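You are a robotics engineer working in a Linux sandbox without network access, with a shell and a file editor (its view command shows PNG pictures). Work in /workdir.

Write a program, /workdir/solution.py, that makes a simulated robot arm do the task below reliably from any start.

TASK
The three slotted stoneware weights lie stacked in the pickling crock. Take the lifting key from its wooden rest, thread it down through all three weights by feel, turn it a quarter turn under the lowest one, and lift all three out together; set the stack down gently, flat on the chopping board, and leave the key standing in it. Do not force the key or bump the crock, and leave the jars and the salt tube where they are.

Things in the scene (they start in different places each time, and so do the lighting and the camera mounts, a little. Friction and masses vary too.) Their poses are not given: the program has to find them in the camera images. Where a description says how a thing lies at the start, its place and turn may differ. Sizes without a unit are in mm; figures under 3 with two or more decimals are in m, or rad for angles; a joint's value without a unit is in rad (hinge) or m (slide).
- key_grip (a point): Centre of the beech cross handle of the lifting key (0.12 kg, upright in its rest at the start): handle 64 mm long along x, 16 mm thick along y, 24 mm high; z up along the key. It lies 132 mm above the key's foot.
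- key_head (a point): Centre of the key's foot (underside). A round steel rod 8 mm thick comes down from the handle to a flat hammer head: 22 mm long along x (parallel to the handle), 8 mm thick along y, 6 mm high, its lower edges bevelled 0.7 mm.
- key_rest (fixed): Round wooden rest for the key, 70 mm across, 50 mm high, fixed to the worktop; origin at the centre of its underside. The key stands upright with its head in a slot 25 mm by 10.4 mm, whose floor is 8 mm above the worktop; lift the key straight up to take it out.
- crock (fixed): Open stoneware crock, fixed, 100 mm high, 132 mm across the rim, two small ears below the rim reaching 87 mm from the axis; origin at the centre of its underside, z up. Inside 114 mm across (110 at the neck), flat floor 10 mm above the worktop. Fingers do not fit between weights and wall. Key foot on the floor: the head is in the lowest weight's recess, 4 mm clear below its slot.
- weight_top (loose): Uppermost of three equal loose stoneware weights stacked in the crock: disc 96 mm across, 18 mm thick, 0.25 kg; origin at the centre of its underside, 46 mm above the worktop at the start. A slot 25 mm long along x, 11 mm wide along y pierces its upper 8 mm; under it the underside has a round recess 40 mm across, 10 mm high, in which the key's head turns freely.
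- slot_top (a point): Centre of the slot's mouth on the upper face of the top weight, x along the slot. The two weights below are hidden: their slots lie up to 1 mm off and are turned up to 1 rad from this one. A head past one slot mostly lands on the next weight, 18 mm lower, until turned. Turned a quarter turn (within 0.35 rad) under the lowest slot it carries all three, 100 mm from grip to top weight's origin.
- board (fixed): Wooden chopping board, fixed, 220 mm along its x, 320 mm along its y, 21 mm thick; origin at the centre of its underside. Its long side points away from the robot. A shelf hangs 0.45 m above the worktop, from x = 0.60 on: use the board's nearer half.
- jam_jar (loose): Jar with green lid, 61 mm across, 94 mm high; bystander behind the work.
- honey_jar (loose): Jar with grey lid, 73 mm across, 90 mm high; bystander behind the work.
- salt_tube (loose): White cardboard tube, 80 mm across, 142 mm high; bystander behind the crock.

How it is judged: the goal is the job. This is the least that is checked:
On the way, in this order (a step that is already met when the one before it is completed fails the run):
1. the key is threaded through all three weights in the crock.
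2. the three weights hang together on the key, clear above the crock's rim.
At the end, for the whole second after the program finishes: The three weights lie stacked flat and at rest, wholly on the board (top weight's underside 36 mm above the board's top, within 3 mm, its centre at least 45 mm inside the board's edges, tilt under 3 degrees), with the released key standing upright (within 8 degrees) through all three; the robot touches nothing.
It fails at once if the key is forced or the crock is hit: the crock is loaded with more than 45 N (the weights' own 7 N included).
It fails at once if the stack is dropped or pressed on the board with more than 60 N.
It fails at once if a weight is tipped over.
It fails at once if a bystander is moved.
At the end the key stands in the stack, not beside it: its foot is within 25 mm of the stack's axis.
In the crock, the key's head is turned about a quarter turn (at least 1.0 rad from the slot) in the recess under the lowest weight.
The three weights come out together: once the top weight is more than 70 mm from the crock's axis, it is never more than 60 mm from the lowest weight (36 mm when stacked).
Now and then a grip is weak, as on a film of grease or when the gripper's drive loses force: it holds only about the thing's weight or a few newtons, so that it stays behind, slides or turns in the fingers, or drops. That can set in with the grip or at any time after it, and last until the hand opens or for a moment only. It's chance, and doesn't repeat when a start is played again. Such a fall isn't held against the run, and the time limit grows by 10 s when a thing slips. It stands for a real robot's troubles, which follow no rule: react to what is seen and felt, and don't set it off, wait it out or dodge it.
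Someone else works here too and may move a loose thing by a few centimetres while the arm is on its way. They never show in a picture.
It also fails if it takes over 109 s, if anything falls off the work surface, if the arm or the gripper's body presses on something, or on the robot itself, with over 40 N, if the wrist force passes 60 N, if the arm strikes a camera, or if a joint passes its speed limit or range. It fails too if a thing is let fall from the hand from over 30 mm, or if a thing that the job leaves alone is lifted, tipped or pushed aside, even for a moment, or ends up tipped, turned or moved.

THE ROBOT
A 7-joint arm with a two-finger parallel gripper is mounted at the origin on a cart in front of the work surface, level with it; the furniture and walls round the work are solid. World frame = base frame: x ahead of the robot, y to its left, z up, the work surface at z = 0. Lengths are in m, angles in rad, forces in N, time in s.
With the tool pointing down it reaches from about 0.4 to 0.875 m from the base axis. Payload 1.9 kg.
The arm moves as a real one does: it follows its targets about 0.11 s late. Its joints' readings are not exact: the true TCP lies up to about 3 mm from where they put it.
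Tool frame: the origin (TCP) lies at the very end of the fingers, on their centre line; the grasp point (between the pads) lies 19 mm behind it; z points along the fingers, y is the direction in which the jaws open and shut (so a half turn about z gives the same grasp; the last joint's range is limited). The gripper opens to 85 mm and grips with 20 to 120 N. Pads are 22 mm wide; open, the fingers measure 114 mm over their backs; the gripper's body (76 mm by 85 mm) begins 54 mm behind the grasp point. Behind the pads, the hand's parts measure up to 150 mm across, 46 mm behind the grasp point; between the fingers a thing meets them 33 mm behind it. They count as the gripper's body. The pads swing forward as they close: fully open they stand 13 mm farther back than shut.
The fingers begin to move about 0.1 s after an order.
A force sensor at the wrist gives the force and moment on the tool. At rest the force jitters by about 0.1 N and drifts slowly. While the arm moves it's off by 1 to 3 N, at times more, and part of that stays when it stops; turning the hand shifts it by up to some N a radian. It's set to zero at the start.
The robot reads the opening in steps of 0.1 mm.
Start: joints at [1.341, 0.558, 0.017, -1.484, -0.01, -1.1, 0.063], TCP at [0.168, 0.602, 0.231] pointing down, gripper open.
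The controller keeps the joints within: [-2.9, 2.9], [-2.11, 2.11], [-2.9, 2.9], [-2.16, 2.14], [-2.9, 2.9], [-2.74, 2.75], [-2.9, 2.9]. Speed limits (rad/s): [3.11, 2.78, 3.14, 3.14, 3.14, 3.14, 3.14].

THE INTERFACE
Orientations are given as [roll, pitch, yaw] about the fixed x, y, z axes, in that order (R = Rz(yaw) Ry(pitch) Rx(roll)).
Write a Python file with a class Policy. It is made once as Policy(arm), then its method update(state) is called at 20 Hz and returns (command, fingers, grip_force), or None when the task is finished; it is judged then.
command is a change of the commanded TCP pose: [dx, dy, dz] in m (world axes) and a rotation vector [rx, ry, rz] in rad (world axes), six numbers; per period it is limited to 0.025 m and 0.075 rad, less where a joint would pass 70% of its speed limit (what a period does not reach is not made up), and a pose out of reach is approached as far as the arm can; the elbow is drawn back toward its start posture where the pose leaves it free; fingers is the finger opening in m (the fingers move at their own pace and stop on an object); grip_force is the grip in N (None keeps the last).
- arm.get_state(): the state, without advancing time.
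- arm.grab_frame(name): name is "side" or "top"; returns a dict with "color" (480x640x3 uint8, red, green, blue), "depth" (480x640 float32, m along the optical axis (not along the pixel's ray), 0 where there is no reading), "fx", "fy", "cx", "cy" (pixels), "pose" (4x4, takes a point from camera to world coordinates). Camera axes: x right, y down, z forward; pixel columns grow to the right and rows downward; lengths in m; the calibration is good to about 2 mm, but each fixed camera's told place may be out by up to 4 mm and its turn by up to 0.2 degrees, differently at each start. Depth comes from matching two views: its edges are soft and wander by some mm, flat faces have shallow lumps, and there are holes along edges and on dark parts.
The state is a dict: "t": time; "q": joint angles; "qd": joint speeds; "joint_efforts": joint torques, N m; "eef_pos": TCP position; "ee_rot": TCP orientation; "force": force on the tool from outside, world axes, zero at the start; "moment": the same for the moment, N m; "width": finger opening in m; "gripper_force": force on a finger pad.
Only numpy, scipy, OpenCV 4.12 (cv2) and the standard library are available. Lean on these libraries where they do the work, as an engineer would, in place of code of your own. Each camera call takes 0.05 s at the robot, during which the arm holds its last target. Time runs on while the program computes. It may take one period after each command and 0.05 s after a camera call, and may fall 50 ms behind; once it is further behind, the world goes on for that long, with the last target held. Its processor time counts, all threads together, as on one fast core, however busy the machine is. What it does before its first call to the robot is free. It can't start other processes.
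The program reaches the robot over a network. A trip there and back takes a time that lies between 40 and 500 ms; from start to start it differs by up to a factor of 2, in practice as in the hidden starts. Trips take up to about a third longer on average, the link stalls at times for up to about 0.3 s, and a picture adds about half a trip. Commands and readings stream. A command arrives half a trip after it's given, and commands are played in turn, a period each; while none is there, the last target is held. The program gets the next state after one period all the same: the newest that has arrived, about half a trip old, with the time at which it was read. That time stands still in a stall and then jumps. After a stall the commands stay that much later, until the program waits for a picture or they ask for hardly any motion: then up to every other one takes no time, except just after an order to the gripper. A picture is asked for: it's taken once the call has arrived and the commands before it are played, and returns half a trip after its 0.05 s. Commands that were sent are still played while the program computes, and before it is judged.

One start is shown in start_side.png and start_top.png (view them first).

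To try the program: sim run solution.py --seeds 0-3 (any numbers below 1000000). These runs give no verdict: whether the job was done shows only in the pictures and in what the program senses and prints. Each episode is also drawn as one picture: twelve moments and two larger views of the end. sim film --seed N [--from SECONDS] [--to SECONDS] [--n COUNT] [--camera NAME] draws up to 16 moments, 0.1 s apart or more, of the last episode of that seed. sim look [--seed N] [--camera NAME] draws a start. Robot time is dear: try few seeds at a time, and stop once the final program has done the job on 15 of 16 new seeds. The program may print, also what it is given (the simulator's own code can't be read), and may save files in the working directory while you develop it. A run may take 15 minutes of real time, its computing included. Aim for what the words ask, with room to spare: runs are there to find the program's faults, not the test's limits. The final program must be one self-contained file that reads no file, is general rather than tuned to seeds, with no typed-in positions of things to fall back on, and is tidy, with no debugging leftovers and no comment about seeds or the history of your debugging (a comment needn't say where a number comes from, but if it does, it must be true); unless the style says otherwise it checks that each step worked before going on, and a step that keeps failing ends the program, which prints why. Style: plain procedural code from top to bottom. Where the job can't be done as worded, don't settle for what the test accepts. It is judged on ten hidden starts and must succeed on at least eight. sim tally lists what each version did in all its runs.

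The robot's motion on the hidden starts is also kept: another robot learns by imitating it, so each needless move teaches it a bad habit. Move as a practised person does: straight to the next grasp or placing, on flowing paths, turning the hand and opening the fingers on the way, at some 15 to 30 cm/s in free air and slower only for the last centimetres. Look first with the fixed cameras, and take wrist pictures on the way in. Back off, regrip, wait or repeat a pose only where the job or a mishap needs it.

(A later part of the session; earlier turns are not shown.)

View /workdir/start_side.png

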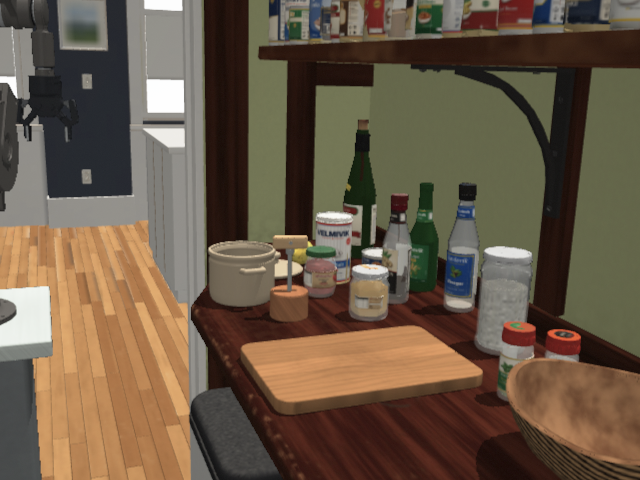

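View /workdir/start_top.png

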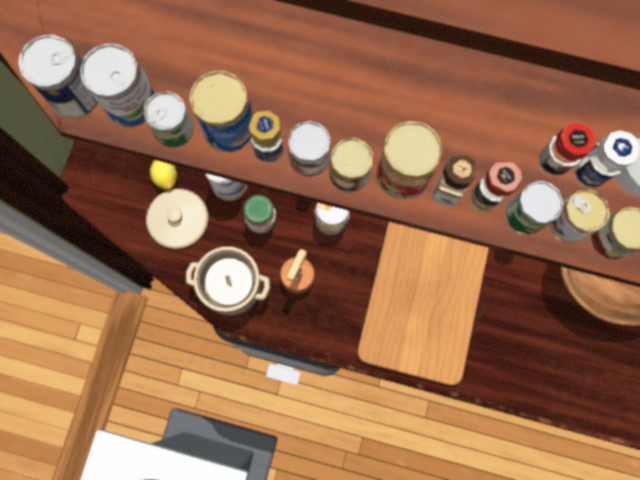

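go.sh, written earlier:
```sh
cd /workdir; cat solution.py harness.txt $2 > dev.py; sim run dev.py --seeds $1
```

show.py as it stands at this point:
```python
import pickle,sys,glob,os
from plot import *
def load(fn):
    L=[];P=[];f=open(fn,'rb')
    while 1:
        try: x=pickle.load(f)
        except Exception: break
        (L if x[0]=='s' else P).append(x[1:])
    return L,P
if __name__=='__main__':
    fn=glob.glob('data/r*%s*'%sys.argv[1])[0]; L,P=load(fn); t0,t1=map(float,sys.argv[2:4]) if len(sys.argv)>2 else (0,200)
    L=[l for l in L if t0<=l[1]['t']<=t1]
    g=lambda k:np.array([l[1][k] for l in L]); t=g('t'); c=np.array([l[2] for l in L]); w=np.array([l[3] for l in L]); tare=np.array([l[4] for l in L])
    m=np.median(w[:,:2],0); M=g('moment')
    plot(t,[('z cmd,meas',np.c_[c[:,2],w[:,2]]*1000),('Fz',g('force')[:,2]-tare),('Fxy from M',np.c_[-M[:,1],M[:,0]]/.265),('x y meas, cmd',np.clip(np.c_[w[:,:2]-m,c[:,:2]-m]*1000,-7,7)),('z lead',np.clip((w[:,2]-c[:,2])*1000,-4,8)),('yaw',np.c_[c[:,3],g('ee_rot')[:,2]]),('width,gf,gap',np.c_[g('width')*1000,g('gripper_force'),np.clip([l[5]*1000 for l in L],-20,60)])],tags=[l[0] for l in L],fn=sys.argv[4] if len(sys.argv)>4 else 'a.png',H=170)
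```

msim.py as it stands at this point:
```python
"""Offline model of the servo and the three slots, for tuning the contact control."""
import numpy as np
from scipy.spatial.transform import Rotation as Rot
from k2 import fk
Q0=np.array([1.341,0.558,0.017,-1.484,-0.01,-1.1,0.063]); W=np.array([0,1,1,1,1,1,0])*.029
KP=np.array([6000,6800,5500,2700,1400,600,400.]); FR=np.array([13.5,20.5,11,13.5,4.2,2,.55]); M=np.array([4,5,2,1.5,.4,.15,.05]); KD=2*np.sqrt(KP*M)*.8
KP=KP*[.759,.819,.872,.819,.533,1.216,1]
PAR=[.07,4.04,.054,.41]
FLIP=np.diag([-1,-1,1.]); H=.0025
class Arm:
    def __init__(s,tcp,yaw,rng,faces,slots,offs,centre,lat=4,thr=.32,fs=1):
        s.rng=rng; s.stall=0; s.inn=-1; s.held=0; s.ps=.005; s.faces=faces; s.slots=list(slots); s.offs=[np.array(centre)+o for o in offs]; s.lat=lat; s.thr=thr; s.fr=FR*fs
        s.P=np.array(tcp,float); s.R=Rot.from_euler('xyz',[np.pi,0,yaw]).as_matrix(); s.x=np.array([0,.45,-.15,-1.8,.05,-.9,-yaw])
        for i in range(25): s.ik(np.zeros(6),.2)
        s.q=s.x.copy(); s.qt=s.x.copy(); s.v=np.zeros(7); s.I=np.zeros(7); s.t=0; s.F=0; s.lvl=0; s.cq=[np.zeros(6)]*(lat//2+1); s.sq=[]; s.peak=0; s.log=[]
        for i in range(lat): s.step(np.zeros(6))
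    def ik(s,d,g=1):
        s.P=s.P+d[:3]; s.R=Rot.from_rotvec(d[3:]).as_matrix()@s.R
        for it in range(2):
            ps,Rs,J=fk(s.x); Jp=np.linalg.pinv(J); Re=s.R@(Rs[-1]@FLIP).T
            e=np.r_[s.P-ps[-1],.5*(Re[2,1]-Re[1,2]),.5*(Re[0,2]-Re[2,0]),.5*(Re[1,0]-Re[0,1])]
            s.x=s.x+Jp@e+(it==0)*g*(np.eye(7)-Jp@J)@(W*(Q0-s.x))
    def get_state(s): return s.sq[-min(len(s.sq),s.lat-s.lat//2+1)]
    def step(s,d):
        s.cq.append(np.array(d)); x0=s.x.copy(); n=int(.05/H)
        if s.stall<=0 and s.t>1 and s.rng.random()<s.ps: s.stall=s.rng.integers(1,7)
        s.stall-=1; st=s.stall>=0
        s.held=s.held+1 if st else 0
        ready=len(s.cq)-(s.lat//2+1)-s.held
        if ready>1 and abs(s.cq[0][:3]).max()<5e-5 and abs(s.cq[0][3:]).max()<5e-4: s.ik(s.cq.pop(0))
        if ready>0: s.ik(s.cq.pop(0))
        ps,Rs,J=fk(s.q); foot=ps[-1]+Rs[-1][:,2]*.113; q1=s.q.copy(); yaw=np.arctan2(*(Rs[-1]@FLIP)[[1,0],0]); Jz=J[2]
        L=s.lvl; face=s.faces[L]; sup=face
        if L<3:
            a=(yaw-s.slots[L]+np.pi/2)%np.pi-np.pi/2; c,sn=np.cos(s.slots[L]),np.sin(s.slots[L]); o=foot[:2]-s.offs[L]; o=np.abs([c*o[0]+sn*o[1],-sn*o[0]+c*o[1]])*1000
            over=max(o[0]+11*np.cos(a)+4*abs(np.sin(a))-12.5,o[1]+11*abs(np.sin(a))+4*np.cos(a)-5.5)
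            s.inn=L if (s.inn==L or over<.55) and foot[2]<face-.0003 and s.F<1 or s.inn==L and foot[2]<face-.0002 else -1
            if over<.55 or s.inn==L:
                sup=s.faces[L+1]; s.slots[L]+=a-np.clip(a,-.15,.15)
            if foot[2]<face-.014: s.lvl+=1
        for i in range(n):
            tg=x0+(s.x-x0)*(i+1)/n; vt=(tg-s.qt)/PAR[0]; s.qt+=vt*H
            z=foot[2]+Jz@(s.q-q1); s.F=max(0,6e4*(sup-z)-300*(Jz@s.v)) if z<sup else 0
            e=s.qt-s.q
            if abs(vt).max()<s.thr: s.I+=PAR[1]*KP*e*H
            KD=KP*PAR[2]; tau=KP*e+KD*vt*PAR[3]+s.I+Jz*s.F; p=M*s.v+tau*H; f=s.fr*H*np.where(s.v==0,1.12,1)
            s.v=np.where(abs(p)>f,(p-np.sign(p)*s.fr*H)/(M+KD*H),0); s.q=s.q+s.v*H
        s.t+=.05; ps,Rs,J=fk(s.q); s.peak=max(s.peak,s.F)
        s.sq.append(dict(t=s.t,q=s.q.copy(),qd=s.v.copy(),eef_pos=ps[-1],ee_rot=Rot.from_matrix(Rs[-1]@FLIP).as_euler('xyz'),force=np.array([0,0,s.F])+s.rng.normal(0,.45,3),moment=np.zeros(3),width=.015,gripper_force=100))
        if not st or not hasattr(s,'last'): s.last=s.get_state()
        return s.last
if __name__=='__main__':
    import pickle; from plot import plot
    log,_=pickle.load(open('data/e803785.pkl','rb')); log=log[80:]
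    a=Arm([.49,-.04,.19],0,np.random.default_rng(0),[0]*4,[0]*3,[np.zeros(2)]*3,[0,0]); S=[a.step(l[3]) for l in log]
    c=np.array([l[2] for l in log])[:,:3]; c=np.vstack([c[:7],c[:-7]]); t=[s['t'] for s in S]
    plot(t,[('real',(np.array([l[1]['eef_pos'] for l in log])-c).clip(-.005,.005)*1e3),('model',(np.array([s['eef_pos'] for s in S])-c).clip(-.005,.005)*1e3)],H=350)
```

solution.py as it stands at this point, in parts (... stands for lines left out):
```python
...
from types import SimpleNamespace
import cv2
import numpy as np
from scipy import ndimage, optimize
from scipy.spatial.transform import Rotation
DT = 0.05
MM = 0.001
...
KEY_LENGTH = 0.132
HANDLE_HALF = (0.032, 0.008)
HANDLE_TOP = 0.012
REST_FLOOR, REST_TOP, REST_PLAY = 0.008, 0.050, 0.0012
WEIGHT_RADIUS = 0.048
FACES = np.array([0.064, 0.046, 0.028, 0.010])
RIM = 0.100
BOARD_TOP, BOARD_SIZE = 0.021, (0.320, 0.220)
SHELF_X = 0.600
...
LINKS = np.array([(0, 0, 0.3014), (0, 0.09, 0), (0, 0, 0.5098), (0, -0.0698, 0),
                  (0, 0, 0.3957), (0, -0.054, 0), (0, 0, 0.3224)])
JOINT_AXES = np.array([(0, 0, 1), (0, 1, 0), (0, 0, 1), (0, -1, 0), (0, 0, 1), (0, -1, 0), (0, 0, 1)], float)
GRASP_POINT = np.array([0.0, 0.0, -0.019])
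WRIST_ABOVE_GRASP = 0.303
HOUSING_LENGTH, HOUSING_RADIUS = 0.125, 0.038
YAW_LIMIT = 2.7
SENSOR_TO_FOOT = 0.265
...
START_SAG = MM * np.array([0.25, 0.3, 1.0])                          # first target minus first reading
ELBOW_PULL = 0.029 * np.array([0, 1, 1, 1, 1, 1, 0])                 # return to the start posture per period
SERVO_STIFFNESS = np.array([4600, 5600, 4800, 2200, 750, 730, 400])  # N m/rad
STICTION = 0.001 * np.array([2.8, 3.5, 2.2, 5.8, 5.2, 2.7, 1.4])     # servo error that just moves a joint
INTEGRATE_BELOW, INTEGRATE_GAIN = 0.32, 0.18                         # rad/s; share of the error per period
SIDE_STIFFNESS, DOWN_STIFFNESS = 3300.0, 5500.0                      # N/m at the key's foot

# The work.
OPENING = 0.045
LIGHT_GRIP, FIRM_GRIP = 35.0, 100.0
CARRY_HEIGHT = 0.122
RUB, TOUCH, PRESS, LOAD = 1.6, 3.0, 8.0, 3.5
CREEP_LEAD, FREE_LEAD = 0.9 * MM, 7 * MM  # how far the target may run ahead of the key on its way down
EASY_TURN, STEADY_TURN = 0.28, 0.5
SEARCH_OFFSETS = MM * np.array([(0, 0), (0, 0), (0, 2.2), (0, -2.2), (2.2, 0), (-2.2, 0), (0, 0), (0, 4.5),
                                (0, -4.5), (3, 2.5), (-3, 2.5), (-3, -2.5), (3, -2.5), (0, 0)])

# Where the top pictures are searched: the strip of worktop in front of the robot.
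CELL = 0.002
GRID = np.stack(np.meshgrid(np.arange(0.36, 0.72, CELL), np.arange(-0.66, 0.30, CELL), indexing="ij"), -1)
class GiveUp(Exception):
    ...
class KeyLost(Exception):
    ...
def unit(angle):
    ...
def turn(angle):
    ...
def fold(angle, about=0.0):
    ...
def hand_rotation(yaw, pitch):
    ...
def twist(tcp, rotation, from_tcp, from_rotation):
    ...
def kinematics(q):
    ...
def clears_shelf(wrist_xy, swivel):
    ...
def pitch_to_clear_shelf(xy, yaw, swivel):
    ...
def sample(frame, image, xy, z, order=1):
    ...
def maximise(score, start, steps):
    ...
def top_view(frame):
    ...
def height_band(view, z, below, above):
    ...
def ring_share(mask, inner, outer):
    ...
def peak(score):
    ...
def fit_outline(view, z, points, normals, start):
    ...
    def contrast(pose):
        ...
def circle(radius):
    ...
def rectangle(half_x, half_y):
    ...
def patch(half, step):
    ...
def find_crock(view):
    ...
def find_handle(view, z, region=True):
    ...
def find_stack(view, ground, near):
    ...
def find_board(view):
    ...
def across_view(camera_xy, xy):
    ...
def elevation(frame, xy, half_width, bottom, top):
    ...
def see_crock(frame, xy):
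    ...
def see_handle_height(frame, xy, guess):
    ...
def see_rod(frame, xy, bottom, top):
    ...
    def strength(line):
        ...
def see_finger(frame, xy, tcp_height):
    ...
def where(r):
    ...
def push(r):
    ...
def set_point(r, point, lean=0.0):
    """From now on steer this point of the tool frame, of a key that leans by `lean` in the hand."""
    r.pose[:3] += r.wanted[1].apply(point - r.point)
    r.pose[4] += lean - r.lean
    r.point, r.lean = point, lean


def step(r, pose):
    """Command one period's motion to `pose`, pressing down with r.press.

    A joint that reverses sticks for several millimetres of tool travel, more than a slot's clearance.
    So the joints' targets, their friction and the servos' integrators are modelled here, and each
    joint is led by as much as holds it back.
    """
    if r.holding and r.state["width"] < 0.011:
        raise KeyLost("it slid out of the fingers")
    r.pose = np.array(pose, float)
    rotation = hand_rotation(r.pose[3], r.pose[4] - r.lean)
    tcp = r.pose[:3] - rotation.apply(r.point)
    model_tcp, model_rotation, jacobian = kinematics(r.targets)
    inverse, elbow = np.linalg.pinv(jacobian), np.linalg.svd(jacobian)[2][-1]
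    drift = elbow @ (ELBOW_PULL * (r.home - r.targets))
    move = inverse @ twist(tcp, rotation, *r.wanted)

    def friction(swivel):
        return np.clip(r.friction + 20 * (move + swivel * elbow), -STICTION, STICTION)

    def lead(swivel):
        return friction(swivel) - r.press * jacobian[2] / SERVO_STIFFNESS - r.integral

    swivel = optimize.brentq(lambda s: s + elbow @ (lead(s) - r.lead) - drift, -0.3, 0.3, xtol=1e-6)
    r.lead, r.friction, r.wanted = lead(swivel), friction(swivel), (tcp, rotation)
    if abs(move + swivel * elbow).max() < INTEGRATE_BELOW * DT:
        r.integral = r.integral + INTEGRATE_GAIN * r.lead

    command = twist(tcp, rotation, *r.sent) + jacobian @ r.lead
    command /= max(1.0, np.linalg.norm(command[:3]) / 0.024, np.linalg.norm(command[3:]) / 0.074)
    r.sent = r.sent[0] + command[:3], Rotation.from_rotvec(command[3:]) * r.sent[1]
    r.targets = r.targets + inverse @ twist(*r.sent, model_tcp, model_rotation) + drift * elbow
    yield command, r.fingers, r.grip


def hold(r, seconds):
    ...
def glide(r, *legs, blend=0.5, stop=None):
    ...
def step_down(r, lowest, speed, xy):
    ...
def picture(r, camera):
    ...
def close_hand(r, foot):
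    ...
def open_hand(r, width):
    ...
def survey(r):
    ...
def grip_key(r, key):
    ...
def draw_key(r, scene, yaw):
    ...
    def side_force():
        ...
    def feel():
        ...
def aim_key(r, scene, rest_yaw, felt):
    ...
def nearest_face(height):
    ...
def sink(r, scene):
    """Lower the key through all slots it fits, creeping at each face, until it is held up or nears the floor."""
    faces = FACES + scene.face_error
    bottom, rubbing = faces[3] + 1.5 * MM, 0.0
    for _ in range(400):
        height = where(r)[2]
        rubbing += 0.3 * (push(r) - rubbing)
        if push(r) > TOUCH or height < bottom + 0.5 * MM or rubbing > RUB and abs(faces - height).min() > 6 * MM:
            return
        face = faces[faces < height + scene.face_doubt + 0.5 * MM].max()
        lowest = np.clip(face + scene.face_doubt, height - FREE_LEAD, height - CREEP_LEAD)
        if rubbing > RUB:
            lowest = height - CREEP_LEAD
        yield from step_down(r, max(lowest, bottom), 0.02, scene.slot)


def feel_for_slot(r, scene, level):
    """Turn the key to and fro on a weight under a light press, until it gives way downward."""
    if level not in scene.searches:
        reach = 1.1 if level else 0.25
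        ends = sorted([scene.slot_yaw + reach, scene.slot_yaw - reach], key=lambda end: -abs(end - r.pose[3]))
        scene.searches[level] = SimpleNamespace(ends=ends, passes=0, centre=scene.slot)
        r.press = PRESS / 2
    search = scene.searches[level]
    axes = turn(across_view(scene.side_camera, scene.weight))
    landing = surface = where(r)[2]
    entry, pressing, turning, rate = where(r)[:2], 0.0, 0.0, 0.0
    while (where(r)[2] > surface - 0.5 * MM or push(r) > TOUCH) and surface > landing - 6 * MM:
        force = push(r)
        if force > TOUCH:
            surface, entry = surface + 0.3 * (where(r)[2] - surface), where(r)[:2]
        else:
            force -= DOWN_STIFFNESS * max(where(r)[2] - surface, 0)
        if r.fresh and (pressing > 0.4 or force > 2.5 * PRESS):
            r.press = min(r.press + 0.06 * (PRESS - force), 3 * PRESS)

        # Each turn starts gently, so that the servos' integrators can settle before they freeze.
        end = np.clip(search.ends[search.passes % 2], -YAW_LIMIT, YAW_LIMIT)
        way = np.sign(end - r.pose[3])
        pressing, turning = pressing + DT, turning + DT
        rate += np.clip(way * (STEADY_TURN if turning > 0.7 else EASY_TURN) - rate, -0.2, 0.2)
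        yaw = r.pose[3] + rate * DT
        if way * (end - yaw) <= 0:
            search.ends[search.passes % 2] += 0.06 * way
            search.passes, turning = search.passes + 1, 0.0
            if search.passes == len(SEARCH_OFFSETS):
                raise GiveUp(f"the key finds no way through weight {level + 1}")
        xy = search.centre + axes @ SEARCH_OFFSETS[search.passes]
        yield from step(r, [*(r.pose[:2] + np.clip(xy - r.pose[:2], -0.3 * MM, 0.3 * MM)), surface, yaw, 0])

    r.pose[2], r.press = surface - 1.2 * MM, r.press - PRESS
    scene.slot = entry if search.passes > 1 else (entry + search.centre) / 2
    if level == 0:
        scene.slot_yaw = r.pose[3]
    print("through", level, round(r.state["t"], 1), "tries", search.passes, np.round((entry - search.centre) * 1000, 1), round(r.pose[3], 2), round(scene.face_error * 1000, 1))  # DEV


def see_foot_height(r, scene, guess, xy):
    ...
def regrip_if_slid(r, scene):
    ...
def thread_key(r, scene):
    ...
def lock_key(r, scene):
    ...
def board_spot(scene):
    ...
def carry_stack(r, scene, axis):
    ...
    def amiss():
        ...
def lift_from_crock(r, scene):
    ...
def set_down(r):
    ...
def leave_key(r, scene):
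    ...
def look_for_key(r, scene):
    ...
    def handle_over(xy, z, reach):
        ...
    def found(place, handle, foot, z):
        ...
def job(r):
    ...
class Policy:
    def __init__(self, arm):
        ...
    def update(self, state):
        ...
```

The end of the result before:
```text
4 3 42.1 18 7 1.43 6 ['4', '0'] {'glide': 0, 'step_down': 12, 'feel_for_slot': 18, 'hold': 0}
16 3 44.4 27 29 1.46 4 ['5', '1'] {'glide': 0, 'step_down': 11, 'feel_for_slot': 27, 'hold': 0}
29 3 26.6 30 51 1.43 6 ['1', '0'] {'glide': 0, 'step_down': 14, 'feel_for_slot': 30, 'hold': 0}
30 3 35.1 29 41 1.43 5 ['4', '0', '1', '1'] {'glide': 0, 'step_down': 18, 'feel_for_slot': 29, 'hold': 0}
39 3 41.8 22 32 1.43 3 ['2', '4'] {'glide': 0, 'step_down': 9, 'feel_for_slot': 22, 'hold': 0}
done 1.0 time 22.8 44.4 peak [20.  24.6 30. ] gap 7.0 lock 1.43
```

```bash
cd /workdir; bash go.sh 0-3
```

```text
seed 0: ran (35.38 s, 0.1 s of it while the program computed)
  peaks (forces smoothed over 0.04 s; joint_speed as a share of its limit): {'wrist_N': 35.47, 'joint_speed': 0.32}
  printed:
    /workdir/data/r22346952.pkl
    side [-3.4 -1.   0.5 -4.5 -2.  -1.4] -0.0
    through 1 16.2 tries 0 [2.2 2. ] 0.33 -0.1
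    through 2 20.6 tries 0 [-1.4 -1.3] -1.2 0.2
    foot seen -4.0 yaw -1.2
    end [-0.00400311  0.00043934] 0.15149999999999997
seed 1: ran (33.67 s, 0.12 s of it while the program computed)
  peaks (forces smoothed over 0.04 s; joint_speed as a share of its limit): {'wrist_N': 32.25, 'joint_speed': 0.35}
  printed:
    /workdir/data/r22346878.pkl
    side [ 6.6 -3.  -0.5  5.3  1.5 -3. ] 0.014
    through 1 17.7 tries 1 [-2.5  0.1] 0.98 0.2
    through 2 20.5 tries 0 [-1.8 -0.5] 0.4 0.2
    foot seen -1.0 yaw 0.4
    end [-0.00155715  0.00136647] 0.13399999999999995
seed 2: ran (45.94 s, 0.16 s of it while the program computed)
  peaks (forces smoothed over 0.04 s; joint_speed as a share of its limit): {'wrist_N': 19.46, 'joint_speed': 0.32}
  printed:
    /workdir/data/r22346838.pkl
    side [-3.4  3.6  0.1 -6.5 -4.5 -2.6] 0.001
    through 1 25.8 tries 2 [-0.2  2.3] -0.36 0.1
    through 2 31.3 tries 0 [ 1.6 -0.4] -1.89 0.1
    foot seen -3.5 yaw -1.89
    end [-0.00558356  0.01380513] 0.1545999999999999
seed 3: ran (33.05 s, 0.15 s of it while the program computed)
  peaks (forces smoothed over 0.04 s; joint_speed as a share of its limit): {'wrist_N': 28.69, 'joint_speed': 0.32}
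  printed:
    /workdir/data/r22346892.pkl
    side [ 2.  -3.8  1.2  2.5 -0.   1.4] 0.0
    through 1 16.4 tries 0 [ 2.2 -0.9] 0.63 0.1
    through 2 20.0 tries 0 [-1.3 -1.2] -0.45 0.2
    foot seen -1.0 yaw -0.45
    end [ 8.09898376e-05 -4.15296745e-02] 0.1422
seed 0 drawn, picture: /workdir/pics/film_16_0.png
seed 1 drawn, picture: /workdir/pics/film_16_1.png
seed 2 drawn, picture: /workdir/pics/film_16_2.png
seed 3 drawn, picture: /workdir/pics/film_16_3.png
4 run
```

```bash
cd /workdir; python3 show.py 22346952; python3 show.py 22346878 10 24 b.png
```

View /workdir/a.png

View /workdir/b.png

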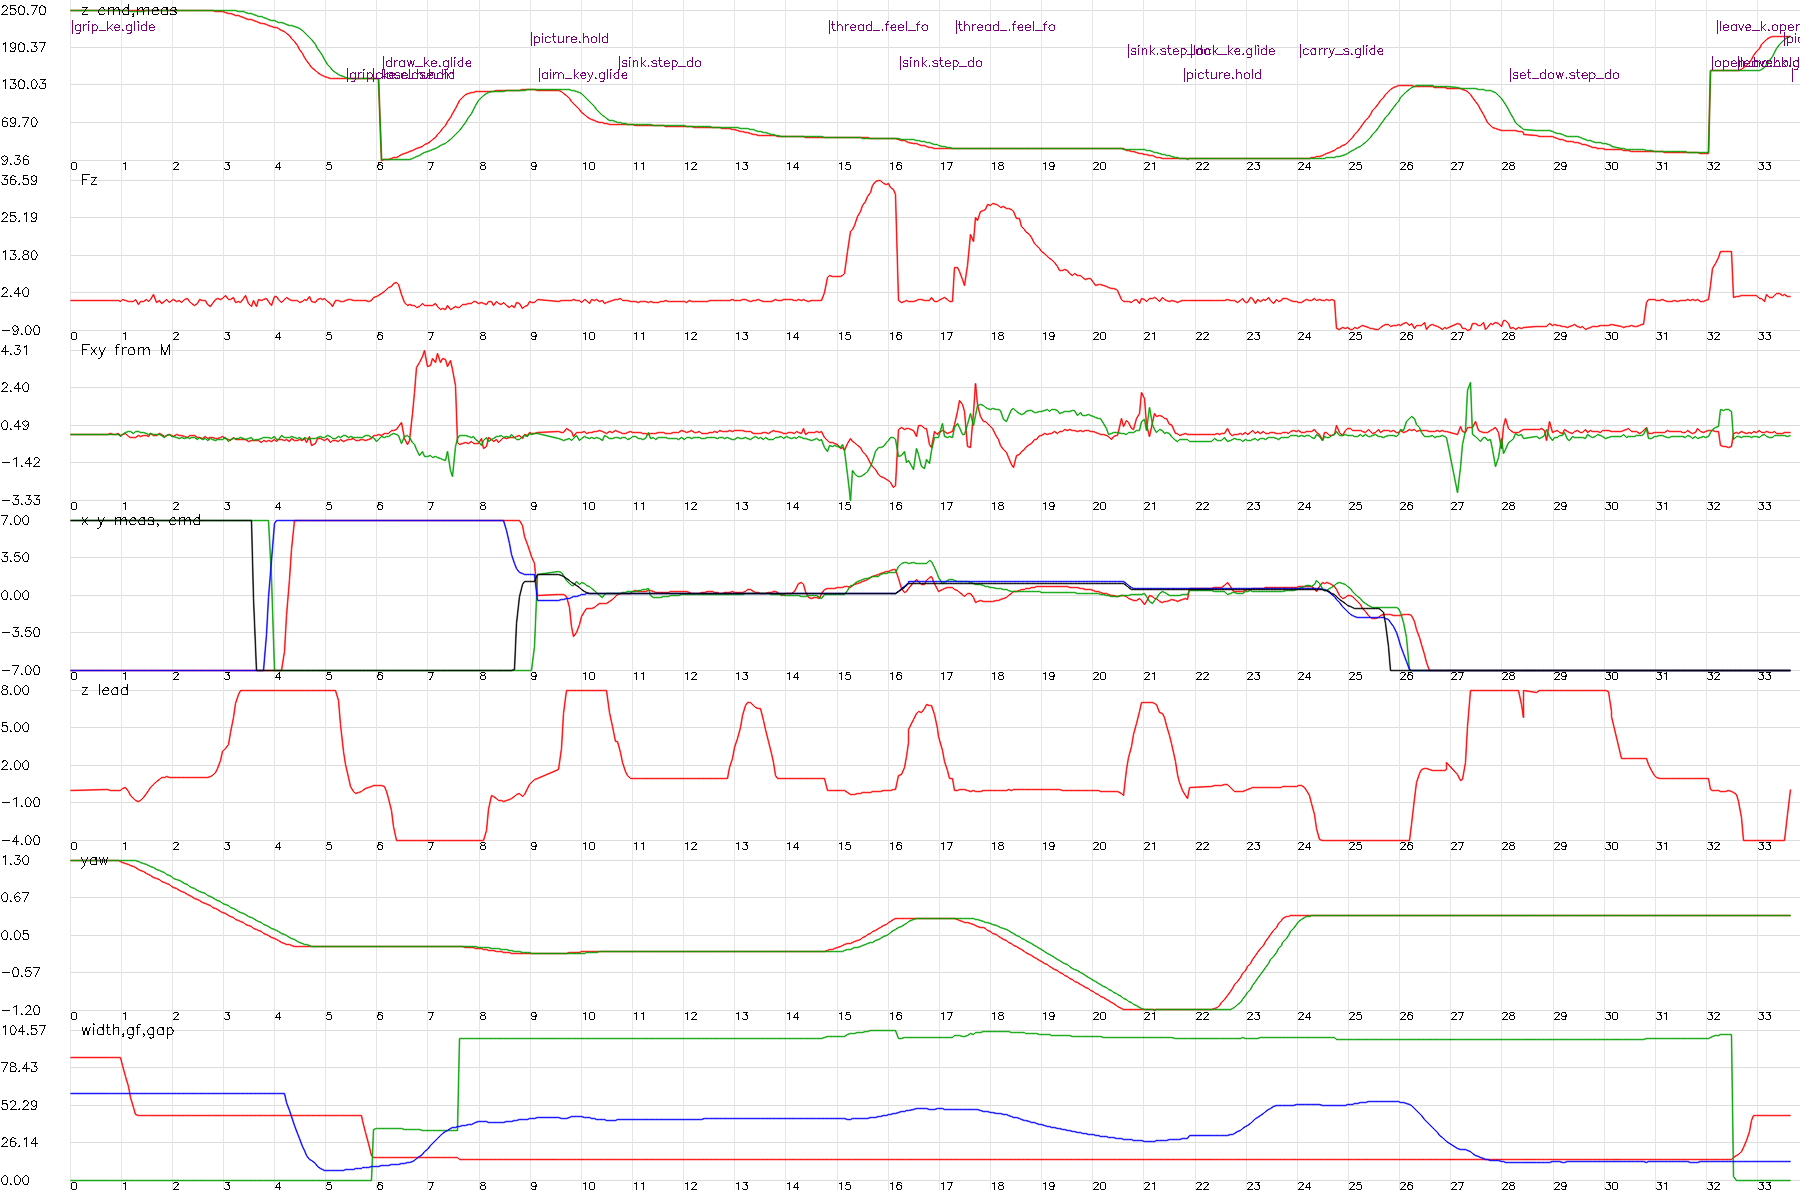

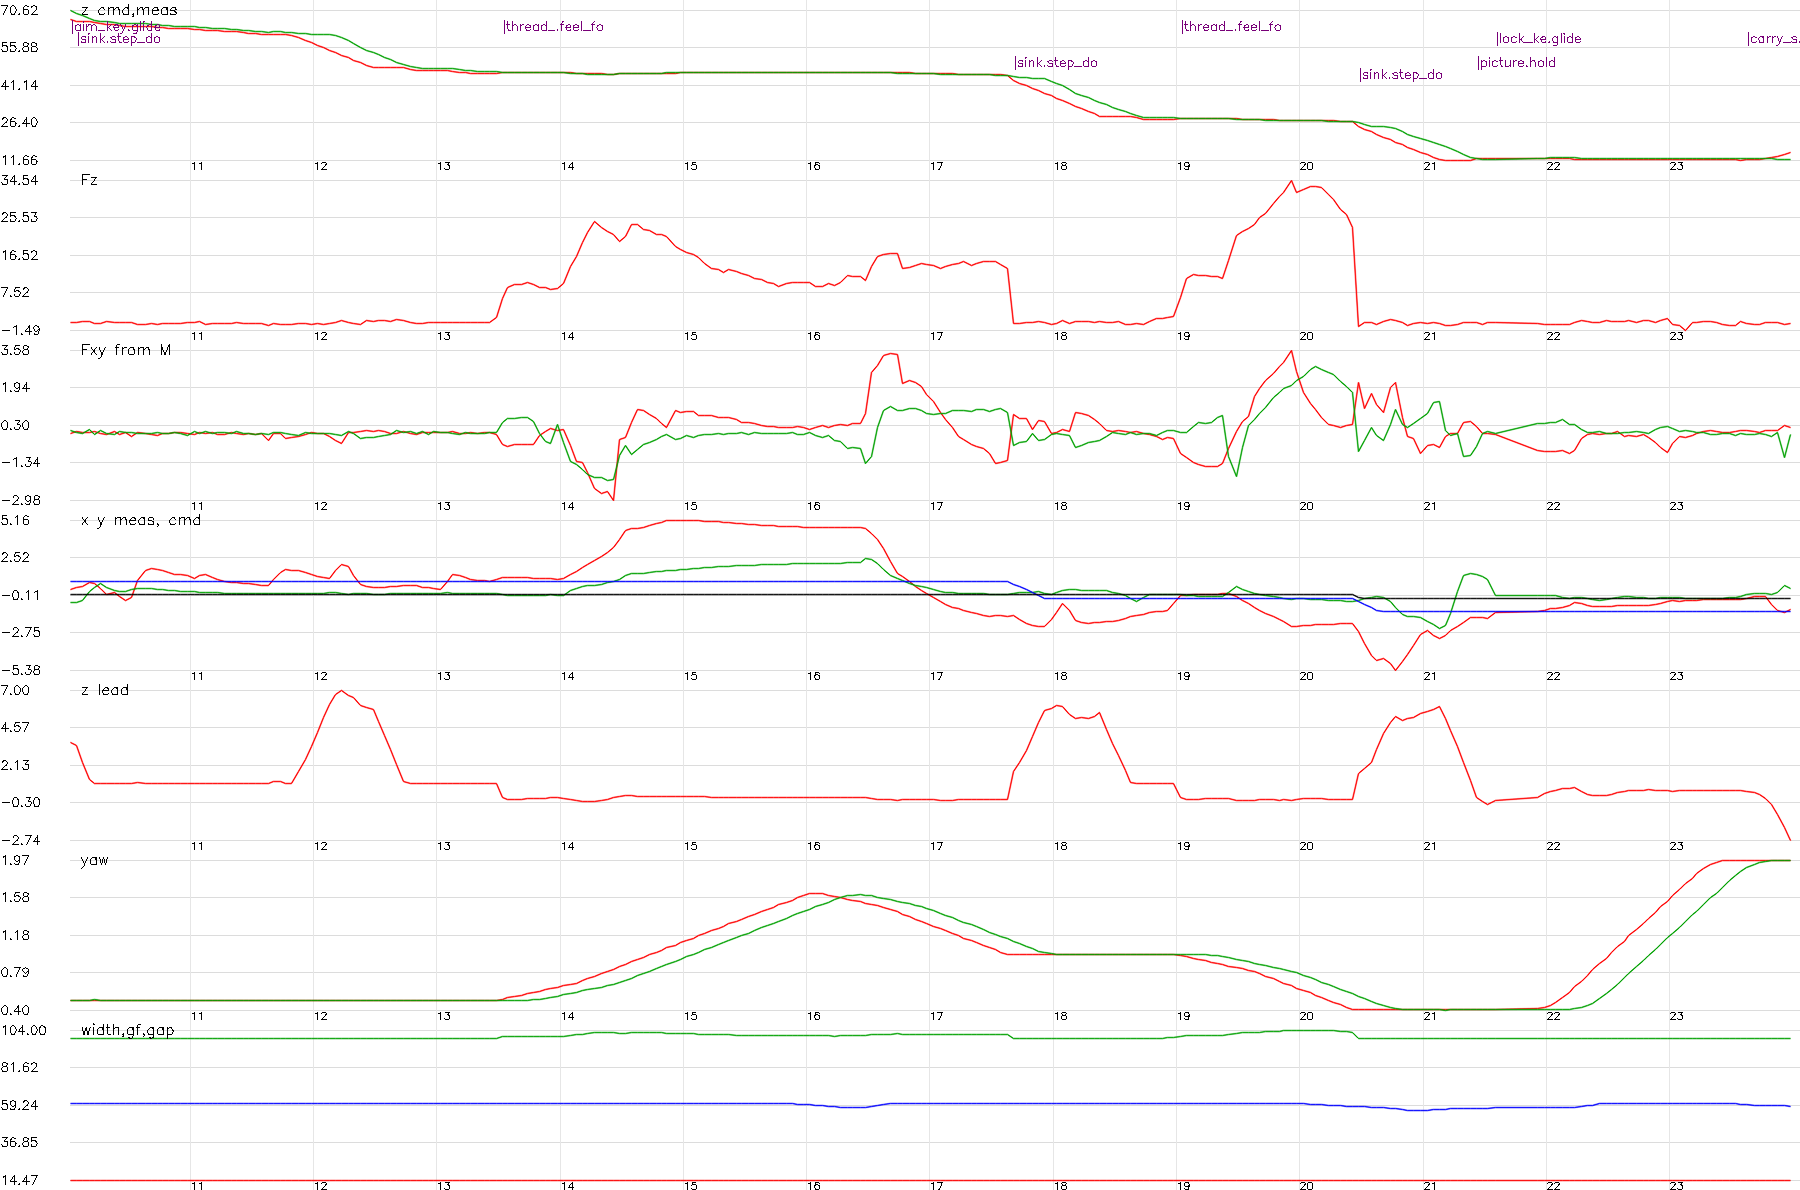

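```bash
cd /workdir; sed -i 's/if abs(vt).max()<s.thr:/if abs(vt).max()<s.thr and s.F<s.fthr:/; s/s.stall=0; s.inn/s.fthr=rng.uniform(.1,3); s.stall=0; s.inn/' msim.py; python3 mt.py s8; python3 show.py model 3 40;
cat > rp.py <<'E'
import sys,glob,numpy as np
from show import load
np.set_printoptions(precision=2,suppress=True,linewidth=170)
L,P=load(glob.glob('data/r*%s*'%sys.argv[1])[0])
for l in L:
    if float(sys.argv[2])<l[1]['t']<float(sys.argv[3]): print(l[0][-12:],'%.2f'%l[1]['t'],'cmd',l[2][:3]*1e3,'%.2f'%l[2][3],'err',(l[3]-l[2][:3])*1e3,'F%.1f'%(l[1]['force'][2]-l[4]),l[1]['joint_efforts'][:6],round(l[1]['width']*1e3,1),round(l[1]['gripper_force']))
E
python3 rp.py 22346878 13.2 15
```

View /workdir/a.png

```text
(8, 3, 35.8, 34, 49, np.float64(1.42), 2, ['8', '1', '0'], {'glide': 0, 'step_down': 12, 'feel_for_slot': 34, 'hold': 0})
sink.step_do 13.23 cmd [502.18 -12.37  45.91] 0.50 err [0.23 0.08 0.9 ] F0.3 [ 13.66 -21.98 -12.81   7.89   3.58   1.8 ] 14.5 99
sink.step_do 13.28 cmd [502.18 -12.37  45.79] 0.50 err [0.13 0.1  0.9 ] F0.2 [ 13.78 -21.66 -13.01  10.99   3.63   1.66] 14.5 99
sink.step_do 13.33 cmd [502.18 -12.37  45.73] 0.50 err [0.07 0.12 0.9 ] F0.3 [ 13.88 -20.63 -13.09  15.23   3.64   1.26] 14.5 99
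sink.step_do 13.38 cmd [502.18 -12.37  45.73] 0.50 err [0.03 0.12 0.9 ] F0.3 [ 14.19 -18.8  -13.34  15.74   3.69   1.78] 14.5 99
sink.step_do 13.43 cmd [502.18 -12.37  45.68] 0.50 err [-0.05  0.14  0.9 ] F0.3 [ 14.27 -17.54 -13.45  12.37   3.62   2.34] 14.5 99
sink.step_do 13.48 cmd [502.18 -12.37  45.47] 0.50 err [0.11 0.12 0.9 ] F1.4 [ 13.83 -18.31 -13.07   7.81   3.67   2.04] 14.5 99
ead_.feel_fo 13.53 cmd [502.18 -12.37  46.19] 0.51 err [0.28 0.05 0.  ] F6.2 [ 13.57 -18.72 -12.77   6.55   3.72   2.25] 14.5 100
ead_.feel_fo 13.57 cmd [502.18 -12.37  46.15] 0.52 err [ 0.25 -0.   -0.08] F8.6 [ 13.49 -18.04 -12.53   6.89   3.81   2.27] 14.5 100
ead_.feel_fo 13.63 cmd [502.18 -12.37  46.1 ] 0.54 err [ 0.23 -0.03 -0.11] F9.5 [ 13.54 -16.8  -12.6    9.84   3.88   2.25] 14.5 100
ead_.feel_fo 13.68 cmd [502.18 -12.37  46.07] 0.55 err [ 0.23 -0.03 -0.08] F9.4 [ 13.65 -15.8  -12.61  11.91   3.82   2.23] 14.5 100
ead_.feel_fo 13.73 cmd [502.18 -12.37  46.04] 0.57 err [ 0.23 -0.02 -0.06] F9.9 [ 12.29 -18.56 -12.45  12.13   3.78   2.14] 14.5 100
ead_.feel_fo 13.78 cmd [502.18 -12.37  46.02] 0.58 err [ 0.21 -0.04 -0.04] F9.4 [ -0.59 -50.17 -10.54  19.78   3.56   0.37] 14.5 100
ead_.feel_fo 13.83 cmd [502.18 -12.37  46.01] 0.59 err [ 0.21 -0.03 -0.03] F8.7 [ -6.93 -54.33  -4.82  20.42   2.    -0.64] 14.5 100
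ead_.feel_fo 13.88 cmd [502.18 -12.37  46.  ] 0.61 err [ 0.19 -0.01 -0.02] F8.8 [ -9.46 -49.56  -0.62  11.27  -0.49  -0.76] 14.5 100
ead_.feel_fo 13.93 cmd [502.18 -12.37  46.  ] 0.62 err [ 0.18  0.02 -0.01] F8.2 [-14.46 -47.09   3.89   1.82  -2.16   0.13] 14.5 100
ead_.feel_fo 13.97 cmd [502.18 -12.37  45.99] 0.64 err [ 0.15 -0.04 -0.01] F8.5 [-17.77 -46.66  10.84  -3.19  -3.39   1.33] 14.5 100
ead_.feel_fo 14.03 cmd [502.18 -12.37  45.97] 0.65 err [ 0.22 -0.07 -0.05] F9.7 [-16.13 -47.26  11.51  -4.27  -4.3    1.97] 14.5 100
ead_.feel_fo 14.08 cmd [502.18 -12.37  45.91] 0.66 err [ 0.44  0.33 -0.14] F13.7 [-14.37 -48.68  10.79  -4.34  -4.29   2.15] 14.5 101
ead_.feel_fo 14.13 cmd [502.18 -12.37  45.83] 0.68 err [ 0.71  0.44 -0.19] F16.1 [-13.94 -50.23  10.03  -4.29  -3.94   2.14] 14.5 101
ead_.feel_fo 14.18 cmd [502.18 -12.37  45.74] 0.70 err [ 0.99  0.6  -0.21] F19.5 [-13.63 -51.92  10.31  -4.32  -3.8    1.94] 14.5 102
ead_.feel_fo 14.22 cmd [502.18 -12.37  45.65] 0.73 err [ 1.2   0.67 -0.22] F21.9 [-13.42 -53.44  10.64  -4.47  -3.73   1.92] 14.5 102
ead_.feel_fo 14.28 cmd [502.18 -12.37  45.55] 0.75 err [ 1.42  0.68 -0.23] F24.6 [-13.29 -55.2   11.13  -4.58  -3.53   1.89] 14.5 102
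ead_.feel_fo 14.33 cmd [502.18 -12.37  45.48] 0.78 err [ 1.72  0.74 -0.18] F23.2 [-13.15 -52.6   11.3   -5.08  -3.62   1.75] 14.5 103
ead_.feel_fo 14.38 cmd [502.18 -12.37  45.44] 0.80 err [ 2.03  0.86 -0.08] F22.1 [-13.79 -51.8   11.48  -5.64  -3.75   1.63] 14.5 102
ead_.feel_fo 14.43 cmd [502.18 -12.37  45.44] 0.83 err [ 2.39  0.93 -0.  ] F21.3 [-15.9  -52.73  12.92  -6.76  -3.71   1.69] 14.5 102
ead_.feel_fo 14.48 cmd [502.18 -12.37  45.47] 0.85 err [2.92 1.11 0.06] F19.9 [-15.8  -53.72  12.48  -8.4   -3.93   1.66] 14.5 102
ead_.feel_fo 14.53 cmd [502.18 -12.37  45.53] 0.88 err [3.54 1.38 0.14] F20.9 [-15.17 -52.73  11.28 -10.08  -3.93   1.78] 14.5 102
ead_.feel_fo 14.57 cmd [502.18 -12.37  45.58] 0.90 err [3.71 1.5  0.12] F24.0 [-14.79 -51.45  10.82  -8.09  -3.81   1.71] 14.5 103
ead_.feel_fo 14.62 cmd [502.18 -12.37  45.62] 0.93 err [3.73 1.5  0.1 ] F23.9 [-14.35 -49.91  10.98  -8.03  -3.84   1.37] 14.5 103
ead_.feel_fo 14.68 cmd [502.18 -12.37  45.66] 0.95 err [3.8  1.53 0.09] F22.6 [-14.29 -50.    10.87  -7.82  -3.95   0.32] 14.5 102
ead_.feel_fo 14.72 cmd [502.18 -12.37  45.7 ] 0.98 err [3.89 1.57 0.08] F22.4 [-14.21 -50.4   10.68  -7.66  -3.98  -0.83] 14.5 102
ead_.feel_fo 14.78 cmd [502.18 -12.37  45.73] 1.00 err [4.04 1.62 0.07] F21.6 [-14.26 -51.02  10.56  -7.36  -3.91  -1.62] 14.5 102
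ead_.feel_fo 14.82 cmd [502.18 -12.37  45.76] 1.03 err [4.16 1.66 0.07] F21.4 [-14.23 -51.33  10.46  -7.11  -3.94  -2.04] 14.5 102
ead_.feel_fo 14.87 cmd [502.18 -12.37  45.79] 1.05 err [4.29 1.69 0.08] F20.9 [-14.28 -51.45  10.57  -6.95  -4.17  -2.37] 14.5 102
ead_.feel_fo 14.93 cmd [502.18 -12.37  45.83] 1.08 err [4.3  1.71 0.1 ] F18.5 [-14.38 -52.1   10.42  -6.81  -4.09  -2.24] 14.5 102
ead_.feel_fo 14.97 cmd [502.18 -12.37  45.87] 1.10 err [4.3  1.76 0.09] F17.9 [-14.38 -52.69  10.23  -6.69  -4.09  -2.3 ] 14.5 102
```

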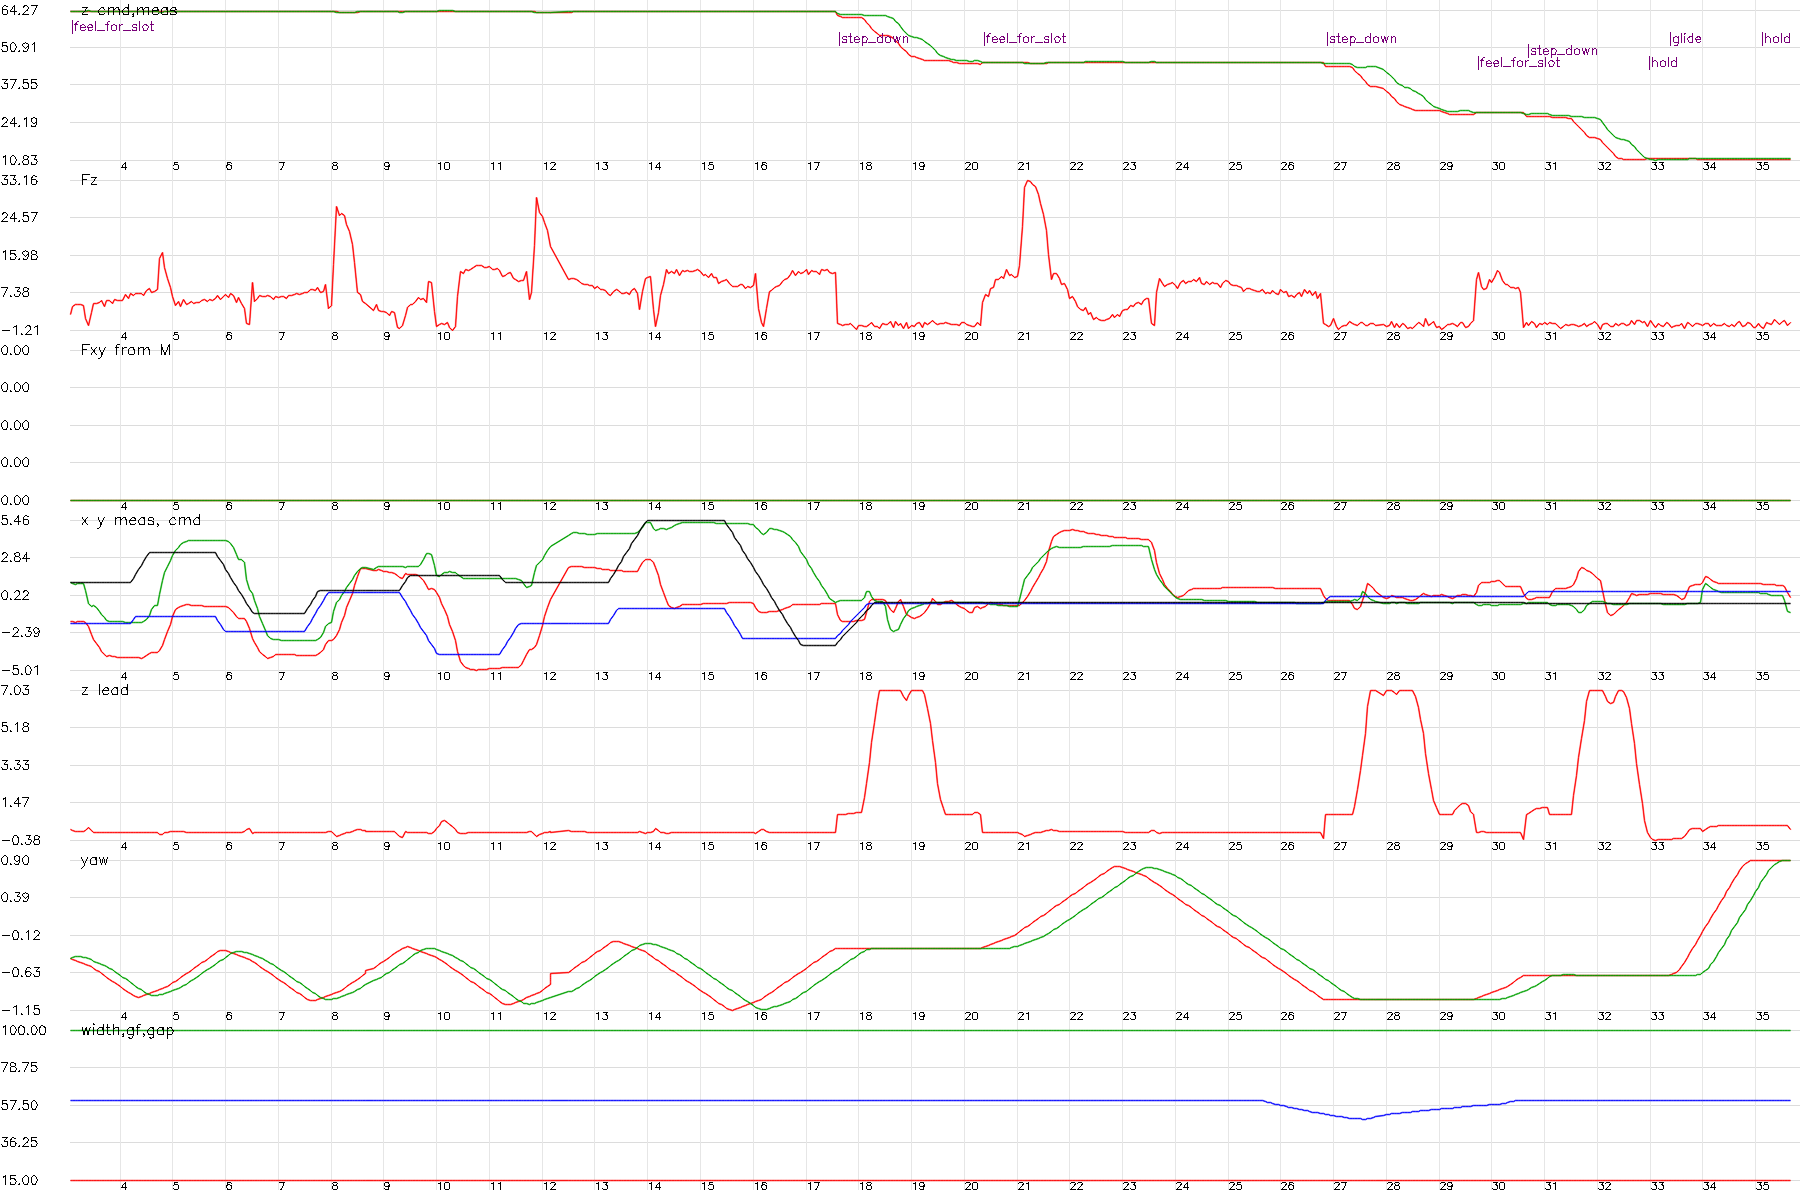

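```bash
cd /workdir; python3 - <<'E'
s=open('solution.py').read()
s=s.replace("def step(r, pose):","def step(r, pose, touching=False):")
s=s.replace("    if abs(move + swivel * elbow).max() < INTEGRATE_BELOW * DT:","    if not touching and abs(move + swivel * elbow).max() < INTEGRATE_BELOW * DT:")
s=s.replace("joint is led by as much as holds it back.","joint is led by as much as holds it back. The integrators stand still in contact and at speed.")
s=s.replace("""        r.press = PRESS / 2
    search""","""    search""")
s=s.replace("""entry, pressing, turning, rate = where(r)[:2], 0.0, 0.0, 0.0
""","""entry, pressing, rate, r.press = where(r)[:2], 0.0, 0.0, PRESS
""")
s=s.replace("        # Each turn starts gently, so that the servos' integrators can settle before they freeze.\n","")
s=s.replace("        pressing, turning = pressing + DT, turning + DT\n","").replace("(STEADY_TURN if turning > 0.7 else EASY_TURN)","TURN_SPEED").replace("search.passes, turning = search.passes + 1, 0.0","search.passes += 1")
s=s.replace("        if r.fresh and (pressing","        pressing += DT\n        if r.fresh and (pressing").replace("surface, yaw, 0])","surface, yaw, 0], touching=True)")
s=s.replace("EASY_TURN, STEADY_TURN = 0.28, 0.5","TURN_SPEED, CREEP_SPEED = 0.5, 0.004").replace("CREEP_LEAD, FREE_LEAD = 0.9 * MM","CREEP_LEAD, FREE_LEAD = 1.8 * MM")
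s=s.replace("""        lowest = np.clip(face + scene.face_doubt, height - FREE_LEAD, height - CREEP_LEAD)
        if rubbing > RUB:
            lowest = height - CREEP_LEAD
        yield from step_down(r, max(lowest, bottom), 0.02, scene.slot)
""","""        if rubbing < RUB and r.pose[2] > face + scene.face_doubt:
            lowest, speed = max(face + scene.face_doubt, height - FREE_LEAD), 0.018
        else:
            lowest, speed = height - CREEP_LEAD, CREEP_SPEED
        yield from step_down(r, max(lowest, bottom), speed, scene.slot)
""")
s=s.replace("r.pose[2], r.press = surface - 1.2 * MM, r.press - PRESS","r.pose[2], r.press = surface - PRESS / DOWN_STIFFNESS, r.press - PRESS")
open('solution.py','w').write(s)
E
python3 mt.py 64; python3 mt.py 64 TURN_SPEED=.65
```

```text
5 3 24.9 32 24 1.42 3 ['1', '2'] {'glide': 0, 'step_down': 11, 'feel_for_slot': 32, 'hold': 0}
7 3 45.9 36 25 1.43 5 ['2', '5'] {'glide': 0, 'step_down': 15, 'feel_for_slot': 36, 'hold': 0}
9 3 42.8 22 15 1.42 5 ['5', '1'] {'glide': 0, 'step_down': 12, 'feel_for_slot': 22, 'hold': 0}
11 3 46.1 33 43 1.43 4 ['1', '5'] {'glide': 0, 'step_down': 11, 'feel_for_slot': 33, 'hold': 0}
18 0 28.7 20 47 0.64 5 ['Stopped'] {'glide': 0, 'step_down': 12, 'feel_for_slot': 20}
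20 1 77.4 20 36 0.68 5 ['Stopped'] {'glide': 0, 'step_down': 12, 'feel_for_slot': 20}
25 3 21.9 33 36 1.43 3 ['0', '0', '0', '0', '0', '1'] {'glide': 0, 'step_down': 33, 'feel_for_slot': 29, 'hold': 0}
29 1 78.2 18 44 1.23 6 ['0', 'Stopped'] {'glide': 0, 'step_down': 10, 'feel_for_slot': 18}
30 1 77.3 22 37 0.91 5 ['Stopped'] {'glide': 0, 'step_down': 14, 'feel_for_slot': 22}
36 3 34.8 28 39 1.42 2 ['1', '2', '4'] {'glide': 0, 'step_down': 15, 'feel_for_slot': 28, 'hold': 0}
37 1 77.4 21 24 0.46 6 ['Stopped'] {'glide': 0, 'step_down': 12, 'feel_for_slot': 21}
39 1 76.9 16 30 1.07 3 ['Stopped'] {'glide': 0, 'step_down': 9, 'feel_for_slot': 16}
41 2 79.8 28 15 1.34 4 ['0', 'Stopped'] {'glide': 0, 'step_down': 25, 'feel_for_slot': 28}
42 2 85.2 16 18 0.83 5 ['1', 'Stopped'] {'glide': 0, 'step_down': 11, 'feel_for_slot': 16}
43 2 79.1 23 23 1.22 2 ['0', 'Stopped'] {'glide': 0, 'step_down': 11, 'feel_for_slot': 23}
53 3 31.2 38 51 1.42 2 ['2', '0', '0', '0', '0', '3'] {'glide': 0, 'step_down': 10, 'feel_for_slot': 38, 'hold': 0}
54 1 77.1 24 39 1.0 6 ['Stopped'] {'glide': 0, 'step_down': 14, 'feel_for_slot': 24}
59 3 48.2 29 31 1.42 6 ['2', '2', '1', '5'] {'glide': 0, 'step_down': 15, 'feel_for_slot': 29, 'hold': 0}
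60 1 77.0 18 30 0.86 4 ['Stopped'] {'glide': 0, 'step_down': 10, 'feel_for_slot': 18}
61 1 79.1 25 35 0.86 5 ['Stopped'] {'glide': 0, 'step_down': 12, 'feel_for_slot': 25}
done 0.8125 time 32.1 85.2 peak [21. 28. 38.] gap 9.0 lock 0.46
1 3 21.0 32 33 1.42 6 ['1', '1'] {'glide': 0, 'step_down': 13, 'feel_for_slot': 32, 'hold': 0}
4 2 66.4 20 15 1.29 6 ['0', 'Stopped'] {'glide': 0, 'step_down': 11, 'feel_for_slot': 20}
5 3 37.7 35 22 1.43 3 ['1', '5'] {'glide': 0, 'step_down': 12, 'feel_for_slot': 35, 'hold': 0}
7 3 39.0 36 25 1.43 5 ['2', '5'] {'glide': 0, 'step_down': 12, 'feel_for_slot': 36, 'hold': 0}
11 3 39.5 34 41 1.43 4 ['1', '5'] {'glide': 0, 'step_down': 13, 'feel_for_slot': 34, 'hold': 0}
18 0 24.5 20 47 0.65 5 ['Stopped'] {'glide': 0, 'step_down': 12, 'feel_for_slot': 20}
20 1 62.5 20 34 0.68 5 ['Stopped'] {'glide': 0, 'step_down': 12, 'feel_for_slot': 20}
24 1 62.3 22 32 0.55 5 ['Stopped'] {'glide': 0, 'step_down': 13, 'feel_for_slot': 22}
30 1 62.4 22 35 0.9 5 ['Stopped'] {'glide': 0, 'step_down': 14, 'feel_for_slot': 22}
37 1 62.7 21 22 0.46 6 ['Stopped'] {'glide': 0, 'step_down': 12, 'feel_for_slot': 21}
39 1 62.0 13 28 1.07 3 ['Stopped'] {'glide': 0, 'step_down': 9, 'feel_for_slot': 13}
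41 2 64.8 32 13 1.35 4 ['0', 'Stopped'] {'glide': 0, 'step_down': 29, 'feel_for_slot': 32}
42 2 69.5 22 15 0.65 5 ['0', '0', '1', 'Stopped'] {'glide': 0, 'step_down': 11, 'feel_for_slot': 22}
43 2 64.2 22 21 1.22 2 ['0', 'Stopped'] {'glide': 0, 'step_down': 11, 'feel_for_slot': 22}
53 3 30.0 36 48 1.43 2 ['2', '0', '0', '0', '0', '4'] {'glide': 0, 'step_down': 10, 'feel_for_slot': 36, 'hold': 0}
54 1 62.2 24 37 0.99 6 ['Stopped'] {'glide': 0, 'step_down': 14, 'feel_for_slot': 24}
56 3 33.4 28 8 1.42 5 ['0', '4', '0'] {'glide': 0, 'step_down': 17, 'feel_for_slot': 28, 'hold': 0}
59 3 40.8 29 33 1.46 6 ['2', '6', '1'] {'glide': 0, 'step_down': 11, 'feel_for_slot': 29, 'hold': 0}
60 1 62.3 18 28 0.86 4 ['Stopped'] {'glide': 0, 'step_down': 10, 'feel_for_slot': 18}
61 1 64.3 25 33 0.86 5 ['Stopped'] {'glide': 0, 'step_down': 12, 'feel_for_slot': 25}
done 0.796875 time 29.3 69.5 peak [21.  28.7 36. ] gap 8.0 lock 0.46
```

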